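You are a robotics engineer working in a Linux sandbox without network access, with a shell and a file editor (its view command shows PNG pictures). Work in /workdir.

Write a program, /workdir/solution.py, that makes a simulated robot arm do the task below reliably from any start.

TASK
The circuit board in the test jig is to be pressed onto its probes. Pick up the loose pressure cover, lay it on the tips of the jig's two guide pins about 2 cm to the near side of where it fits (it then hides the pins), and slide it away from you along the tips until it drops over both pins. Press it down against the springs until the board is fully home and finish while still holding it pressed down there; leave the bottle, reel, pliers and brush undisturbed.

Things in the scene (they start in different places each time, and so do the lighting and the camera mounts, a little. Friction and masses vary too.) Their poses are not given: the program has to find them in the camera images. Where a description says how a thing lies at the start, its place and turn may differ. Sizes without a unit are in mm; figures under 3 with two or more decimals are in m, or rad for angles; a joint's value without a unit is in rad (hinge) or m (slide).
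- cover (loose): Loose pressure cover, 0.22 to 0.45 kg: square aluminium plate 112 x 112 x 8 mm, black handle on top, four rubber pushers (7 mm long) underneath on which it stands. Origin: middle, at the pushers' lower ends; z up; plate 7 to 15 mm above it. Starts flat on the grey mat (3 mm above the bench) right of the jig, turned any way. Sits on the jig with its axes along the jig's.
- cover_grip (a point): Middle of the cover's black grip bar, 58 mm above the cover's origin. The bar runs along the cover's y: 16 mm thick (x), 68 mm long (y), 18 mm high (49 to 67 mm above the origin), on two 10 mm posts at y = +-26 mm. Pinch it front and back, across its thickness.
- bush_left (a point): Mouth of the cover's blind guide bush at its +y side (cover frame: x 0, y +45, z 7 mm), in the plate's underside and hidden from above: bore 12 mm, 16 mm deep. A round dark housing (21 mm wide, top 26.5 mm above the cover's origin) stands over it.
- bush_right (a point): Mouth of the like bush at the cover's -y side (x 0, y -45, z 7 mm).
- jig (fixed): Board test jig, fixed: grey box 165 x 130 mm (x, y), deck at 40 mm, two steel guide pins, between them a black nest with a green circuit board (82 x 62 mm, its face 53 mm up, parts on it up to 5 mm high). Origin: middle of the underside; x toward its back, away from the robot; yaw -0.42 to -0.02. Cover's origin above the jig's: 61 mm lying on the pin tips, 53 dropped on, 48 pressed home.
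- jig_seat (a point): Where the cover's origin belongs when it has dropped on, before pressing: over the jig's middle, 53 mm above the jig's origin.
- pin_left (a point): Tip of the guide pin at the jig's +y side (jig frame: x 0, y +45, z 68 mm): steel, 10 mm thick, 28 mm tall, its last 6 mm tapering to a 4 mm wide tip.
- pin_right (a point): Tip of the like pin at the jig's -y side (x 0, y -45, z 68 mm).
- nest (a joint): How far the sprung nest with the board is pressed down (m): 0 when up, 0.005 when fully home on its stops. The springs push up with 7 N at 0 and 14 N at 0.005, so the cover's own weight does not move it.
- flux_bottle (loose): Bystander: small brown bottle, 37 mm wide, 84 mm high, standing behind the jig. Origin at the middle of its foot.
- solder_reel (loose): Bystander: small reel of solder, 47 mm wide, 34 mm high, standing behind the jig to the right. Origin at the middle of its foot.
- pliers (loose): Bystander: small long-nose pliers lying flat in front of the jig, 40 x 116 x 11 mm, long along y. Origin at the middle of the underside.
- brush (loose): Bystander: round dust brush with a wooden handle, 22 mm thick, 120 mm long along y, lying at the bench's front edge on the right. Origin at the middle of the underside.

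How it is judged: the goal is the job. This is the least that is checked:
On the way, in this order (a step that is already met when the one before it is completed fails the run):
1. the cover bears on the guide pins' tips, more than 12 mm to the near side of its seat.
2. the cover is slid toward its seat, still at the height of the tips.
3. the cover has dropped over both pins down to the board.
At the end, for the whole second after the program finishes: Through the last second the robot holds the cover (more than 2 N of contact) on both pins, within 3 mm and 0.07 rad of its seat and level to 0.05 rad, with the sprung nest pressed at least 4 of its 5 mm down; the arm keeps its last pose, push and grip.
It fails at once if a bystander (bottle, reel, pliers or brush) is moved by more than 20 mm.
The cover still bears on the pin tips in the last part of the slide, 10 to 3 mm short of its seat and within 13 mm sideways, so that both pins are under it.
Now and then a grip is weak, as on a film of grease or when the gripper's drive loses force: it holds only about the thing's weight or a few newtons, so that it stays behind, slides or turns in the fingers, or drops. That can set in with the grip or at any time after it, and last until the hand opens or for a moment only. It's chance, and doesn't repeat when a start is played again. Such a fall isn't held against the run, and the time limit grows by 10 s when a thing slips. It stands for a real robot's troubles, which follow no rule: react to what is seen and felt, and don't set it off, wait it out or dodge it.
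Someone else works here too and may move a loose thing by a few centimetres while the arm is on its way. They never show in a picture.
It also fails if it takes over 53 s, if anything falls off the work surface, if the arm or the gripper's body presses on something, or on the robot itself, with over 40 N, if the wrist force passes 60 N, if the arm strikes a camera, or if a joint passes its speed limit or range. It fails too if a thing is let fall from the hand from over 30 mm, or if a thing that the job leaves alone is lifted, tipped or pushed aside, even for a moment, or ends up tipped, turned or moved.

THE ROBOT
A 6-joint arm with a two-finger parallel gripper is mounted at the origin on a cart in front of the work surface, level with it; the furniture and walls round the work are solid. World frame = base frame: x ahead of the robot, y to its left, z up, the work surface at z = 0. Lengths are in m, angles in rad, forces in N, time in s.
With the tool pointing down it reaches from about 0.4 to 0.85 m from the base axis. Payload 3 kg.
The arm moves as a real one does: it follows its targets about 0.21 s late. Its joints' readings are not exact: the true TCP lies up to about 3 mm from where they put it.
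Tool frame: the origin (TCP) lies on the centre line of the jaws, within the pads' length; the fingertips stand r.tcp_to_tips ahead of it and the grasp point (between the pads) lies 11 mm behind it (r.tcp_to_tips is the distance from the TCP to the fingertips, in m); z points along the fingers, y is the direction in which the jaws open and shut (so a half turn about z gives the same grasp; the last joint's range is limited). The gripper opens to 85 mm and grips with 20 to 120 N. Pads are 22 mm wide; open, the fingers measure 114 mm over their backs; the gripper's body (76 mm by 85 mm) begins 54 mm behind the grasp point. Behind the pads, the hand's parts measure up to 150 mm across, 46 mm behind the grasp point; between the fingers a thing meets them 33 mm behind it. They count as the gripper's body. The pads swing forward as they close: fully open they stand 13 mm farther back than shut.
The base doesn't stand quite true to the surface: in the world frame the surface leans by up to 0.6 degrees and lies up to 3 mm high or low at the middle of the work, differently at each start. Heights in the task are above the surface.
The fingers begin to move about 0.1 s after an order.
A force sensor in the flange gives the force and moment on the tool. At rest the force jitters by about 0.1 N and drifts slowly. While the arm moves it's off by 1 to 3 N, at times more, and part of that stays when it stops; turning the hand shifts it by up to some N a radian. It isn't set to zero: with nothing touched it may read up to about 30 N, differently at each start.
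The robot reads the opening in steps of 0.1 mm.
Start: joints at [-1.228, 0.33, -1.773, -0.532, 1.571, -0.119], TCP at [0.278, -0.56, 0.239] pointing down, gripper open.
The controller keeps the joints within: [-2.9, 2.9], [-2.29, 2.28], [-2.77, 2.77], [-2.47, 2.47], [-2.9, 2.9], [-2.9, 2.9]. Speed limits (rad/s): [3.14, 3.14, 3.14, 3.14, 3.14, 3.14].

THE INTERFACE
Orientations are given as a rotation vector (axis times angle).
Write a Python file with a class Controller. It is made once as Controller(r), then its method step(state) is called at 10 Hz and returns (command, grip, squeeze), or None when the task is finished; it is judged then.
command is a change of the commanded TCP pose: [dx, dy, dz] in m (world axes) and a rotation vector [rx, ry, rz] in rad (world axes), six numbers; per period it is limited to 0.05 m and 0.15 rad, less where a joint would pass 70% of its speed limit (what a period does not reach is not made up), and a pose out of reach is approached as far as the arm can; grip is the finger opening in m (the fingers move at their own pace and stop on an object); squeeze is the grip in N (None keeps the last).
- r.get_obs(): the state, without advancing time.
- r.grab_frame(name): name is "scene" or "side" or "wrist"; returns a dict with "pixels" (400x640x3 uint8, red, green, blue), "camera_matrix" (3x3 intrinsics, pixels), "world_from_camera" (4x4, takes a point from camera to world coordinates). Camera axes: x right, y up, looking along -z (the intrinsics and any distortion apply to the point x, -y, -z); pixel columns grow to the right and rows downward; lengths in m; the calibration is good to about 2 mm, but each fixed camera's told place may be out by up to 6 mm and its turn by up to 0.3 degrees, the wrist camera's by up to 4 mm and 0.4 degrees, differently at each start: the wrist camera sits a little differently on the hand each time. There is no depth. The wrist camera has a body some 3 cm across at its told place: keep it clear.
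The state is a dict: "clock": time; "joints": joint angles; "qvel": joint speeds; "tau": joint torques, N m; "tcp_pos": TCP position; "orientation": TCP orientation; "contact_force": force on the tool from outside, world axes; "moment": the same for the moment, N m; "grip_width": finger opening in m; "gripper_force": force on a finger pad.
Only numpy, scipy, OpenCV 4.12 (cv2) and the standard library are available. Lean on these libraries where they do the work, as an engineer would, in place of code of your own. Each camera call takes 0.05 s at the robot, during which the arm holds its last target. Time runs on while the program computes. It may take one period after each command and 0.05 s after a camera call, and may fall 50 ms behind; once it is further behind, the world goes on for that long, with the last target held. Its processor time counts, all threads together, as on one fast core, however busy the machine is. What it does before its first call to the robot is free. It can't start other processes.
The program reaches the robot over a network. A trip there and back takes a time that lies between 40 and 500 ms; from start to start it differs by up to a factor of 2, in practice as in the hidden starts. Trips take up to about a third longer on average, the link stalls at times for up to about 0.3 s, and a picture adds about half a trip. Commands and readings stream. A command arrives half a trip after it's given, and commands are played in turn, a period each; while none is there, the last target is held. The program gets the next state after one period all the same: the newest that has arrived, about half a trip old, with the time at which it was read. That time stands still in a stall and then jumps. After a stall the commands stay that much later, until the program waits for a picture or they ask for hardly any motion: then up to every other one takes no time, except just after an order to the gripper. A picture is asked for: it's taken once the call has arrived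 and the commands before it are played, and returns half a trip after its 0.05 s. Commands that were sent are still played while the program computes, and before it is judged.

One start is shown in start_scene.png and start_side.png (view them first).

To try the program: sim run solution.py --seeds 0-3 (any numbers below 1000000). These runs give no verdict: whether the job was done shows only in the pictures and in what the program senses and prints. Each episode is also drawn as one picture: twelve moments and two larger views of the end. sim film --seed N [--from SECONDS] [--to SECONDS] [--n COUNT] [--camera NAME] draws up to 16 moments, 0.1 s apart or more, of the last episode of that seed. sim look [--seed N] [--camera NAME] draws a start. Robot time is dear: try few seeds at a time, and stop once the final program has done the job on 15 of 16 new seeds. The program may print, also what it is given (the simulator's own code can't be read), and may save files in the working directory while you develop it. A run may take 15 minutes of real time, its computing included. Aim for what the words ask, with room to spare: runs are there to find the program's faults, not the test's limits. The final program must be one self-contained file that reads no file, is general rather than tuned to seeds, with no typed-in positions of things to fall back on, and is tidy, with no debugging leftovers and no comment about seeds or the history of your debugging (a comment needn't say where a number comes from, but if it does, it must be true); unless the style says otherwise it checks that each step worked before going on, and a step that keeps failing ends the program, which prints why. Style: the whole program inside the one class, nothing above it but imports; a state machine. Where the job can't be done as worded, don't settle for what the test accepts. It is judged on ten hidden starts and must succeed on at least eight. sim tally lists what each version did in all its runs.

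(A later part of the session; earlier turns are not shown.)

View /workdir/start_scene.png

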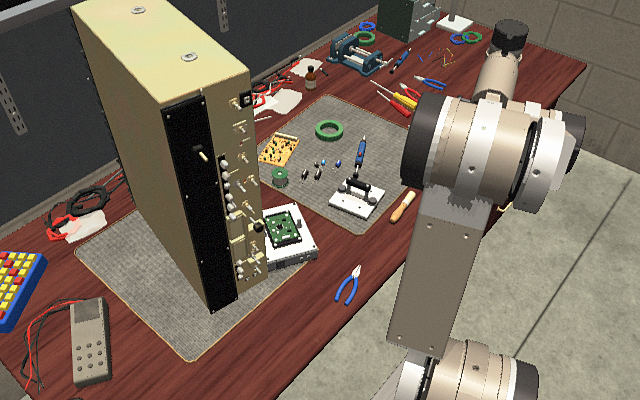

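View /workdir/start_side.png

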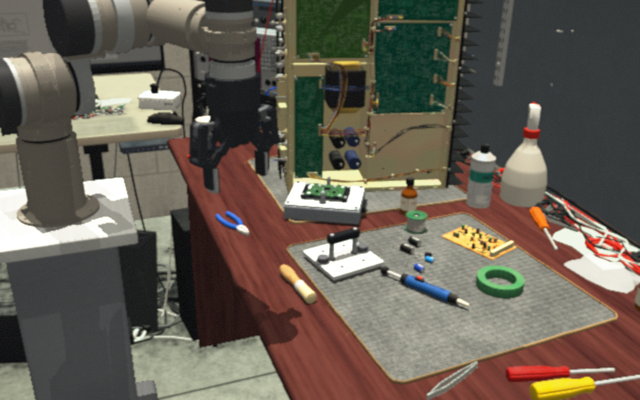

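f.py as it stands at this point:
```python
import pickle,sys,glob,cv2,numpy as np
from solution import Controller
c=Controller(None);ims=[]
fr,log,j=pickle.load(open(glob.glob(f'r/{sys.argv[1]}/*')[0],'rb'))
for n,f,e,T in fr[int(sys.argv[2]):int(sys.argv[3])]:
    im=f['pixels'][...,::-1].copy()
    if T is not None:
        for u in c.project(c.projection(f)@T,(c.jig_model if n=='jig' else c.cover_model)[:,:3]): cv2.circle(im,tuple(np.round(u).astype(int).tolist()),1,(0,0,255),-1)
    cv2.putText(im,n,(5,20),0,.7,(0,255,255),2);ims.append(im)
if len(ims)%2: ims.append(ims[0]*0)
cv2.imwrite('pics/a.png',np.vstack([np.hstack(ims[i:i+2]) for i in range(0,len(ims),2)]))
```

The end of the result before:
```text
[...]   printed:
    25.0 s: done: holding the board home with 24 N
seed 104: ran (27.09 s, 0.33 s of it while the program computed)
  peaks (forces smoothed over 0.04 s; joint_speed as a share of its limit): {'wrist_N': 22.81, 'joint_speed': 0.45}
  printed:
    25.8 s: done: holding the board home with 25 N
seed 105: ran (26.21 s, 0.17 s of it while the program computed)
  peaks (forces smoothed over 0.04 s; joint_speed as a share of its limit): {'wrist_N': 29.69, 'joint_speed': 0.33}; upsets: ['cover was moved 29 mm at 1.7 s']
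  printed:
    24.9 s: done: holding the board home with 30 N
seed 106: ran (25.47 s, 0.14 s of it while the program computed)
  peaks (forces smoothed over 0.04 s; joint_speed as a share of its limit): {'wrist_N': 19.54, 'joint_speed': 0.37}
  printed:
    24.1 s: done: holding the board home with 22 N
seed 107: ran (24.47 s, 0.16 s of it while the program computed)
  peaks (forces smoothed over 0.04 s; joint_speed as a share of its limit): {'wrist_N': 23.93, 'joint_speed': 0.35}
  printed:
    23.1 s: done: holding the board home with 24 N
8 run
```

```bash
cd /workdir; sim run solution.py --seeds 108-115 | grep -v drawn; ls pics | grep -E "_1(0|1)[0-9].png"
```

```text
seed 108: ran (24.66 s, 0.07 s of it while the program computed)
  peaks (forces smoothed over 0.04 s; joint_speed as a share of its limit): {'wrist_N': 23.55, 'joint_speed': 0.34}
  printed:
    23.3 s: done: holding the board home with 24 N
seed 109: ran (26.1 s)
  peaks (forces smoothed over 0.04 s; joint_speed as a share of its limit): {'wrist_N': 24.49, 'joint_speed': 0.32}
  printed:
    24.8 s: done: holding the board home with 27 N
seed 110: ran (32.17 s, 0.07 s of it while the program computed)
  peaks (forces smoothed over 0.04 s; joint_speed as a share of its limit): {'wrist_N': 30.45, 'joint_speed': 0.33}
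  printed:
    24.3 s: the fingers slip on the bar
    30.8 s: done: holding the board home with 28 N
seed 111: ran (25.52 s)
  peaks (forces smoothed over 0.04 s; joint_speed as a share of its limit): {'wrist_N': 30.08, 'joint_speed': 0.41}
  printed:
    24.2 s: done: holding the board home with 31 N
seed 112: ran (26.26 s, 0.18 s of it while the program computed)
  peaks (forces smoothed over 0.04 s; joint_speed as a share of its limit): {'wrist_N': 25.4, 'joint_speed': 0.41}
  printed:
    24.9 s: done: holding the board home with 25 N
seed 113: ran (26.57 s)
  peaks (forces smoothed over 0.04 s; joint_speed as a share of its limit): {'wrist_N': 26.21, 'joint_speed': 0.4}
  printed:
    25.2 s: done: holding the board home with 26 N
seed 114: ran (26.57 s)
  peaks (forces smoothed over 0.04 s; joint_speed as a share of its limit): {'wrist_N': 20.67, 'joint_speed': 0.33}
  printed:
    25.2 s: done: holding the board home with 23 N
seed 115: ran (25.92 s, 0.07 s of it while the program computed)
  peaks (forces smoothed over 0.04 s; joint_speed as a share of its limit): {'wrist_N': 24.19, 'joint_speed': 0.3}
  printed:
    24.6 s: done: holding the board home with 27 N
8 run
film_41_100.png
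film_41_101.png
film_41_102.png
film_41_103.png
film_41_104.png
film_41_105.png
film_41_106.png
film_41_107.png
film_49_108.png
film_49_109.png
film_49_110.png
film_49_111.png
film_49_112.png
film_49_113.png
film_49_114.png
film_49_115.png
```

```bash
cd /workdir; python3 - <<'E'
import cv2,glob,numpy as np
fs=sorted(glob.glob('pics/film_4[19]_1??.png'),key=lambda f:f[-7:])
ims=[cv2.resize(cv2.imread(f)[675+140:675+380,600+130:600+450],None,fx=1.5,fy=1.5,interpolation=cv2.INTER_CUBIC) for f in fs]
cv2.imwrite('pics/a.png',np.vstack([np.hstack(ims[i:i+4]) for i in range(0,16,4)]))
E
sim film --seed 115 --from 13 --to 25.5 --n 12 --camera wrist; sim tally; sed -n 1,330p solution.py
```

View /workdir/pics/a.png

```text
picture: /workdir/pics/part_1_115.png
version 1, p0.py: 9 runs, on seeds 0-8; peak wrist force 0 N, highest fall 0 mm, largest shift of a thing to be left alone 0 mm
version 2, p1.py: 2 runs, on seeds 5-6; peak wrist force 1 N, highest fall 0 mm, largest shift of a thing to be left alone 0 mm
version 3, p2.py: 1 runs, on seeds 6; peak wrist force 10 N, highest fall 0 mm, largest shift of a thing to be left alone 0 mm
version 4, p2.py: 1 runs, on seeds 6; peak wrist force 38 N, highest fall 0 mm, largest shift of a thing to be left alone 0 mm
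version 5, dev.py: 3 runs, on seeds 0-2; peak wrist force 34 N, highest fall 0 mm, largest shift of a thing to be left alone 0 mm
version 6, dev.py: 6 runs, on seeds 3-8; peak wrist force 29 N, highest fall 0 mm, largest shift of a thing to be left alone 0 mm
version 7, dev.py: 4 runs, on seeds 10-13; peak wrist force 44 N, highest fall 64 mm, largest shift of a thing to be left alone 0 mm
version 8, dev.py: 1 runs, on seeds 0; peak wrist force 28 N, highest fall 0 mm, largest shift of a thing to be left alone 0 mm
version 9, dev.py: 2 runs, on seeds 5-6; peak wrist force 31 N, highest fall 0 mm, largest shift of a thing to be left alone 0 mm
version 10, dev.py: 4 runs, on seeds 12,14-16; peak wrist force 28 N, highest fall 11 mm, largest shift of a thing to be left alone 0 mm
version 11, solution.py as it stands: 16 runs, on seeds 100-115; peak wrist force 30 N, highest fall 0 mm, largest shift of a thing to be left alone 0 mm
import collections
import itertools

import cv2
import numpy as np
from scipy.optimize import least_squares
from scipy.spatial.transform import Rotation


class Controller:
    """Lays the pressure cover on the jig's pin tips, slides it over the pins and presses it home.

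    A state machine: each state is a generator that yields one command per period and returns
    the next state. The usual order is

        survey, measure_jig, approach, grasp, lift, carry, hover, lay, slide, drop, press, confirm

    and search, set_down, back_off and regrip recover from a moved, slipped or fallen cover.
    Poses are 4x4 matrices. The jig and the held cover are both measured with the wrist camera
    at the same turn of the hand, so that camera's mounting error cancels between them.
    """

    PERIOD = 0.1
    MAX_VISITS = 6

    # Gripper.
    OPEN = 0.085
    AJAR = 0.055
    SQUEEZE = 70.0
    BAR_WIDTHS = (0.010, 0.021)

    # The grasp: the pads' middle is on the bar, and the hand leans to the right about the jaws'
    # axis, which keeps its body clear of the tall instrument on the jig's left.
    BAR = 0.058
    PAD_TO_TCP = 0.012
    LEAN = 0.25
    STAND_OFFS = (0.095, 0.040, 0.0)

    # Heights of the cover's origin above the bench.
    MAT = 0.003
    CARRY = 0.080
    HOVER = 0.067
    ON_TIPS = 0.061
    DROPPED = 0.053
    HOME = 0.048

    # Places along the jig's x: where the glide down to the tips starts, where it lands, and where
    # to aim for the seat (joint friction takes a sinking hand about a millimetre ahead of its aim).
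    GLIDE_X = -0.030
    LAY_X = -0.020
    SEAT_X = -0.001

    # Forces.
    TOUCH = 2.5
    SLIDE_PUSH = 12.0
    HOME_PUSH = 22.0
    BUMP = 16.0

    COVER_SCREWS = np.array([[0.034, 0.024, 0.0155], [-0.034, 0.024, 0.0155],
                             [-0.034, -0.024, 0.0155], [0.034, -0.024, 0.0155]])
    # The tool in the frame of the cover or the jig: pointing down, jaws along x, camera at -y.
    TOOL = np.array([[0.0, -1, 0, 0], [-1, 0, 0, 0], [0, 0, -1, 0], [0, 0, 0, 1]])
    # Turns the given camera axes into OpenCV's, and back.
    CV_AXES = np.diag([1.0, -1, -1, 1])

    def __init__(self, r):
        self.r = r
        self.cover_marks = np.vstack([self.disc(p, 0.0028, -1) for p in self.COVER_SCREWS]
                                     + [self.disc((0, y, 0.0675), 0.0036, 1) for y in (-0.026, 0.026)])
        self.cover_model = np.vstack([self.cover_marks, self.outline(0.056, 0.056, 0.015, 12)])
        corners = list(itertools.product((-1, 1), repeat=2))
        self.jig_model = np.vstack(
            [self.outline(0.0805, 0.063, 0.040, 14), self.outline(0.041, 0.031, 0.053, 6)]
            + [self.disc((0.0745 * a, 0.057 * b, 0.041), 0.0034, -1) for a, b in corners]
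            + [self.disc((0.034 * a, 0.024 * b, 0.053), 0.0037, 1) for a, b in corners])

        self.obs = None
        self.stalled = False        # no new reading has arrived in this period
        self.target = None          # commanded TCP pose
        self.grip = self.OPEN
        self.mount = None           # wrist camera in the tool frame
        self.jig = None
        self.cover = None           # where the cover was last seen
        self.rest = None            # where the cover last stood flat on the bench
        self.good_hold = np.linalg.inv(self.hand_over(self.pose(z=self.BAR), -self.PAD_TO_TCP))
        self.hold = self.good_hold  # the cover in the tool frame
        self.zero = None            # force reading with nothing touched
        self.visits = collections.Counter()
        self.running = self.survey()

    def step(self, state):
        self.stalled = self.obs is not None and state["clock"] <= self.obs["clock"]
        self.obs = state
        while True:
            try:
                return next(self.running), self.grip, self.SQUEEZE
            except StopIteration as end:
                following = end.value
            if following is None:
                return None
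            self.visits[following.__name__] += 1
            if self.visits[following.__name__] > self.MAX_VISITS:
                return self.report(f"giving up: '{following.__name__}' keeps failing")
            self.running = following()

    def report(self, message, following=None):
        print(f"{self.obs['clock']:.1f} s: {message}")
        return following

    # ------------------------------------------------------------------ states

    def survey(self):
        """Find the jig and the cover roughly with the side camera."""
        self.target = self.tcp()
        self.mount = np.linalg.inv(self.target) @ self.r.grab_frame("wrist")["world_from_camera"]
        frame = self.r.grab_frame("side")
        self.jig = self.match_jig(frame, (0.6, 0.0), 0.55, 0.005, np.arange(-1.1, 0.7, 0.1))
        if self.jig is not None:
            self.cover = self.match_cover(frame, self.jig[:2, 3] - (0, 0.3), 0.3)
        yield from self.wait(1)
        if self.cover is None:
            return self.report("the side camera does not show both jig and cover", self.survey)
        self.cover = self.rest = self.facing(self.cover)
        return self.measure_jig

    def measure_jig(self):
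        """Measure the jig from above, with the hand turned as it will be when laying the cover."""
        yield from self.move(self.hand_over(self.level(self.jig) @ self.pose(y=-0.03, z=0.04), 0.11))
        jig = self.see_jig((yield from self.look()))
        if jig is None:
            return self.report("the wrist camera does not show the jig", self.measure_jig)
        distance, angle = self.apart(self.jig, jig)
        self.jig = jig
        return self.approach if distance < 0.025 and angle < 0.06 else self.measure_jig

    def approach(self):
        """Come down round the grip bar in stages, looking at each, since the cover may be moved."""
        stage = 0
        for _ in range(8):
            goal = self.cover @ np.linalg.inv(self.good_hold) @ self.pose(z=-self.STAND_OFFS[stage])
            if not (yield from self.move(goal, 0.12 if stage else 0.35)):
                return self.report("the hand met something on its way to the cover", self.search)
            seen = self.see_cover((yield from self.look()), self.cover)
            if seen is None or not self.can_turn_to(seen, 0.15):
                return self.report("the cover is not where it was", self.search)
            distance, angle = self.apart(self.cover, seen)
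            self.cover = seen
            if stage == 0 or (distance < 0.005 and angle < 0.06):
                stage += 1
            elif stage == 2:
                yield from self.move(self.target @ self.pose(z=-self.STAND_OFFS[1]), 0.12)
                stage = 1
            if stage == len(self.STAND_OFFS):
                return self.grasp
        return self.report("the hand does not get lined up with the cover", self.search)

    def grasp(self):
        """Pinch the bar, noting a flat place on the bench as one to put the cover back on."""
        if self.tilt(self.cover) < 0.04 and self.cover[2, 3] < 0.02:
            self.rest = self.cover
        if not (yield from self.close()):
            return self.report("the fingers have no firm grip on the bar", self.search)
        self.hold = self.good_hold
        return self.lift

    def lift(self):
        """Raise the cover and check that it came along unshifted."""
        rise = max(self.CARRY - self.cover[2, 3], 0.03)
        yield from self.move(self.pose(*rise * self.cover[:3, 2]) @ self.target, 0.2, guard=False)
        seen = yield from self.look_at_hand()
        if not self.holding():
            return self.report("the cover stayed behind", self.search)
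        shift = self.twist(self.good_hold, self.hold)
        slipped = np.linalg.norm(shift[[0, 2]]) > 0.005 or np.linalg.norm(shift[3:]) > 0.07
        if slipped or not seen or self.grip_is_weak():
            return self.report("the cover is badly held", self.set_down)
        # The jaws centre the bar, so its apparent offset between them is the camera's error.
        self.good_hold = self.shifted(self.good_hold, shift * (0, 1, 0, 0, 0, 0))
        return self.carry

    def carry(self):
        """Take the cover to above the near side of the pins."""
        arrived = yield from self.move(self.hand_at((self.GLIDE_X, 0, self.CARRY)), 0.3)
        seen = arrived and (yield from self.look_at_hand())
        if not self.holding():
            return self.report("the cover fell on the way", self.search)
        if not seen:
            return self.report("the cover did not arrive over the jig", self.back_off)
        if self.apart(self.good_hold, self.hold)[1] > 0.3:
            return self.report("the cover has turned in the fingers", self.set_down)
        return self.hover

    def hover(self):
        """Bring the cover level, just above the tips, and measure again how it is held."""
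        place = (self.GLIDE_X, 0, np.clip(self.felt()[2], self.ON_TIPS, self.HOVER))
        arrived = yield from self.move(self.hand_at(place), 0.06)
        if not (arrived and (yield from self.look_at_hand())):
            return self.report("the cover did not get down to the pins", self.back_off)
        if abs(self.aim()[1]) > 0.003 or self.apart(self.target, self.hand_at(place))[1] > 0.025:
            return self.report("the cover shifted in the fingers", self.hover)
        yield from self.tare()
        return self.lay

    def lay(self):
        """Glide down onto the tips. Landing forwards takes up the joints' play before the slide."""
        slope = (self.LAY_X - self.GLIDE_X) / (self.HOVER - self.ON_TIPS)
        while self.force()[2] < self.TOUCH:
            gap = self.felt()[2] - self.ON_TIPS
            if gap < -0.0025 or not self.holding():
                if (yield from self.look_at_hand()) and abs(self.felt()[2] - self.ON_TIPS) < 0.0015:
                    return self.report("the cover is on the tips, but loose in the fingers", self.slide)
                return self.report("no pin tips felt under the cover", self.back_off)
            down = np.clip(0.1 * gap, 0.00012, 0.0004)
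            ahead = np.clip(self.LAY_X + 0.002 - self.aim()[0], 0, slope * down)
            yield self.nudge(ahead, -0.2 * self.aim()[1], -down)
        return self.slide

    def slide(self):
        """Slide along the tips under a light, steady push until they no longer carry the cover."""
        floor = self.aim()[2] - 0.003
        while self.aim()[0] < 0.003:
            push = self.force()[2]
            if not self.holding() or np.linalg.norm(self.force()[:2]) > self.BUMP:
                return self.report("the cover does not slide", self.back_off)
            if push < self.TOUCH and self.felt()[0] > -0.006:
                break
            yield self.nudge(0.0006, 0, max(1.5e-5 * (push - self.SLIDE_PUSH), floor - self.aim()[2]))
        return self.drop

    def drop(self):
        """Let the cover down over the pins to the board, and see that it is there."""
        for _ in range(30):
            push = self.force()[2]
            if self.felt()[2] < self.DROPPED + 0.001:
                break
            down = 0.0005 if push < self.TOUCH else 1.5e-5 * (self.SLIDE_PUSH - push)
            yield self.nudge(np.clip(self.SEAT_X - self.aim()[0], -0.0006, 0.0006), 0, -down)
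        if not ((yield from self.look_at_hand()) and self.on_pins(self.ON_TIPS - 0.004)):
            return self.report("the cover did not drop over the pins", self.back_off)
        return self.press

    def press(self):
        """Push against the springs until the stops are felt, keeping the cover centred on the pins."""
        for _ in range(80):
            force = self.force()
            if not self.holding() or self.grip_is_weak() or self.felt()[2] < self.HOME - 0.002:
                return self.report("the fingers slip on the bar", self.regrip)
            if force[2] > self.HOME_PUSH - 3:
                return self.confirm
            give = 2e-5 * (force[:2] - np.clip(force[:2], -3, 3)) - 0.06 * self.felt()[:2]
            yield self.nudge(*give, -min(2e-5 * (self.HOME_PUSH - force[2]), 0.0004))
        return self.report("the push does not build up", self.regrip)

    def confirm(self):
        """Finish, still pushing, if both the picture and the force say that the board is home."""
        seen = yield from self.look_at_hand()
        if self.force()[2] < self.HOME_PUSH - 5 or self.grip_is_weak():
            return self.report("the push has faded", self.press)
        if not (seen and self.on_pins(self.HOME + 0.001)):
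            return self.report("the cover is not seen to be home", self.regrip)
        return self.report(f"done: holding the board home with {self.force()[2]:.0f} N")

    def regrip(self):
        """Let go of the cover, which the pins now keep, and take a fresh grip on it."""
        yield from self.release(self.AJAR)
        self.hold = self.good_hold
        yield from self.move(self.hand_at((0, 0, self.DROPPED + 0.02)), 0.12, guard=False)
        seen = self.see_cover((yield from self.look()), self.jig @ self.pose(z=self.DROPPED))
        if seen is not None:
            self.cover = seen
        if seen is None or not self.on_pins(self.ON_TIPS - 0.004):
            return self.report("the cover is not on the pins", self.search)
        yield from self.move(self.cover @ self.pose(x=self.SEAT_X) @ np.linalg.inv(self.hold), 0.06)
        yield from self.wait(3)
        yield from self.tare()
        if not (yield from self.close()):
            return self.report("the fingers have no firm grip on the bar", self.regrip)
        return self.press

    def back_off(self):
        """Raise the cover clear of the pins for a new try, every other time with a new grip."""
        if self.holding():
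            rise = max(self.CARRY - self.aim()[2], 0.01)
            yield from self.move(self.pose(z=rise) @ self.target, 0.1, guard=False)
            yield from self.look_at_hand()
        if not self.holding():
            return self.report("the cover has left the hand", self.search)
        return self.set_down if self.visits["back_off"] % 2 == 0 else self.carry

    def set_down(self):
        """Stand a badly held cover back where it stood and open the hand."""
        legs = [(0.015, 0.15), (0.001, 0.02)]
        if np.linalg.norm(self.felt_pose()[:2, 3] - self.rest[:2, 3]) > 0.04:
            legs.insert(0, (self.CARRY, 0.3))
        for height, speed in legs:
            arrived = yield from self.move(self.rest @ self.pose(z=height) @ np.linalg.inv(self.hold), speed)
            yield from self.look_at_hand()
            if not self.holding():
                return self.report("the cover has left the hand", self.search)
            if not arrived:
                break
        if self.felt_pose()[2, 3] > self.rest[2, 3] + 0.025:
            return self.report("the cover is still too high to let go", self.back_off)
        yield from self.release(self.OPEN)
        self.cover = self.level(self.felt_pose())
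        return self.approach

    def search(self):
        """With the hand empty, look for the cover: from here, from above where it was last known,
        and from above where each fixed camera puts it."""
        yield from self.release(self.OPEN)
        rise = max(0.16 - self.target[2, 3], 0.01) / abs(self.target[2, 2])
        yield from self.move(self.target @ self.pose(z=-rise), 0.2, guard=False)
        guess = self.cover
        for hint in ("here", "last known", "side", "scene"):
            if hint in ("side", "scene"):
                guess = self.match_cover(self.r.grab_frame(hint), self.cover[:2, 3], 0.25)
            if guess is None:
                continue
            if hint != "here":
                place = self.pose(*guess[:2, 3], 0.03, self.yaw(self.jig)) @ self.pose(y=-0.04)
                yield from self.move(self.hand_over(place, 0.16))
            seen = self.see_cover((yield from self.look()), guess)
            if seen is not None:
                self.cover = guess = self.facing(seen)
                # Nearly half a turn might be made the wrong way round for the last joint.
                if self.apart(self.target @ self.good_hold, self.cover)[1] < 2.6:
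                    return self.approach
        return self.report("giving up: no camera shows the cover with its handle up")
```

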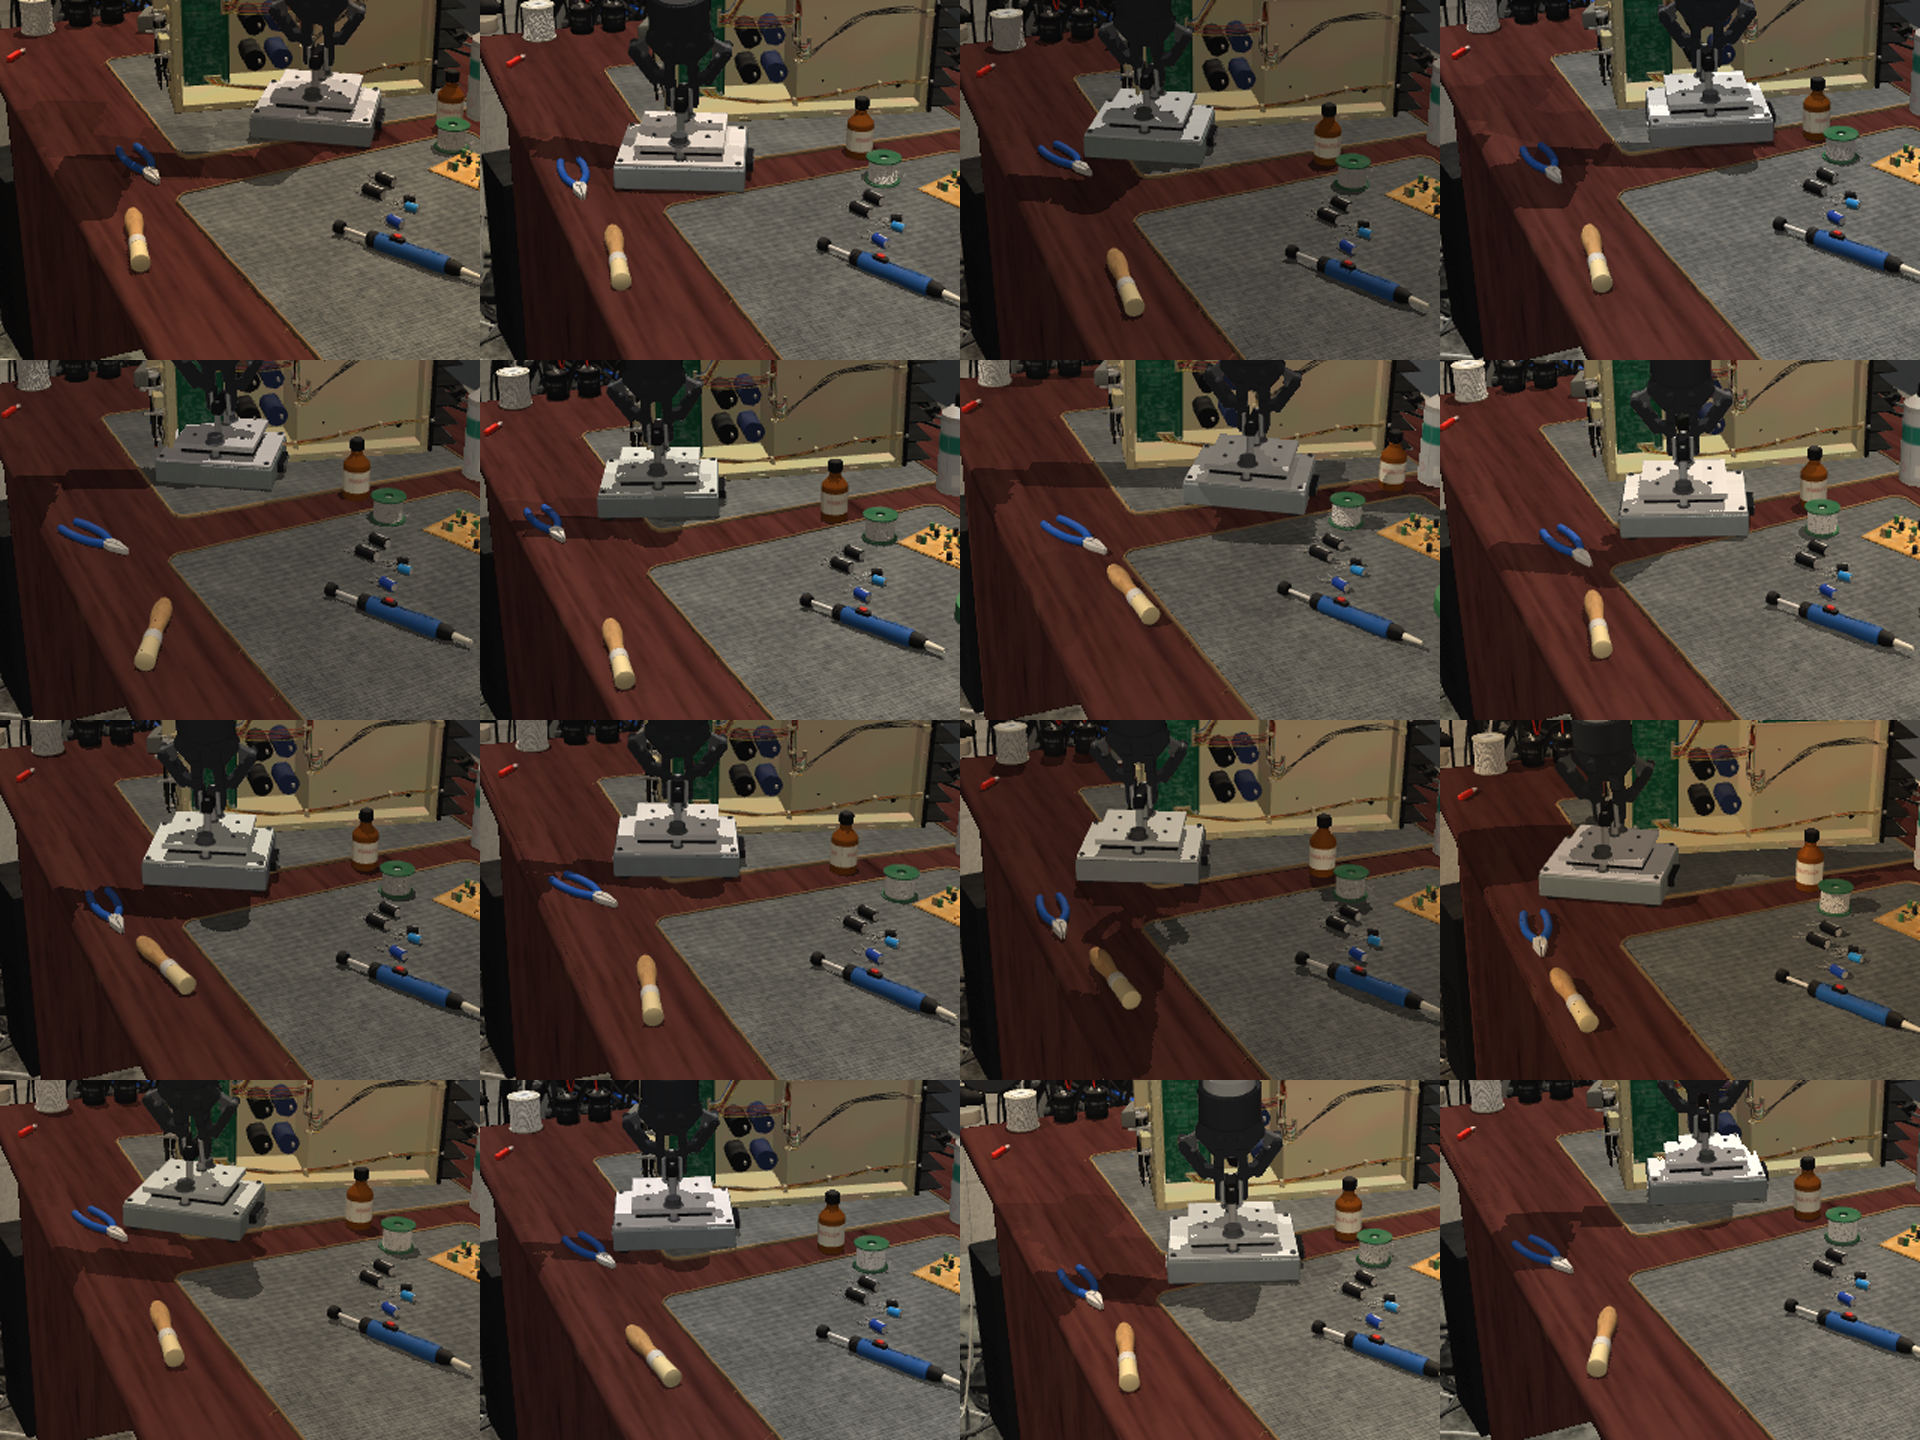

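View /workdir/pics/part_1_115.png

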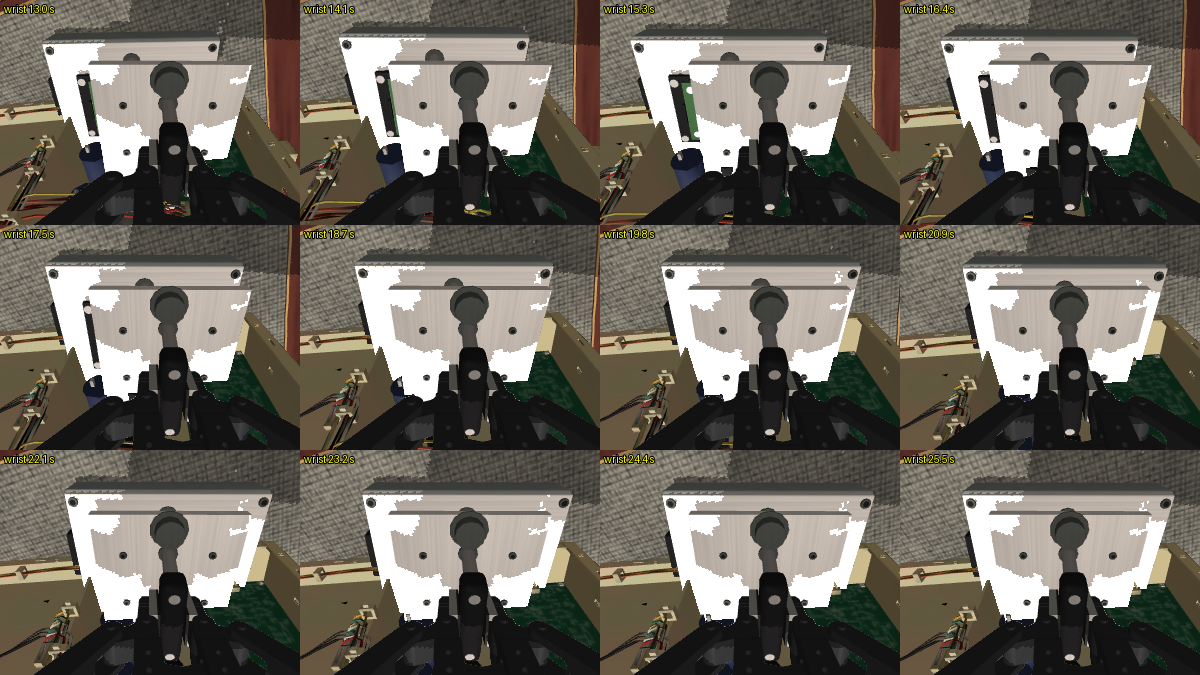

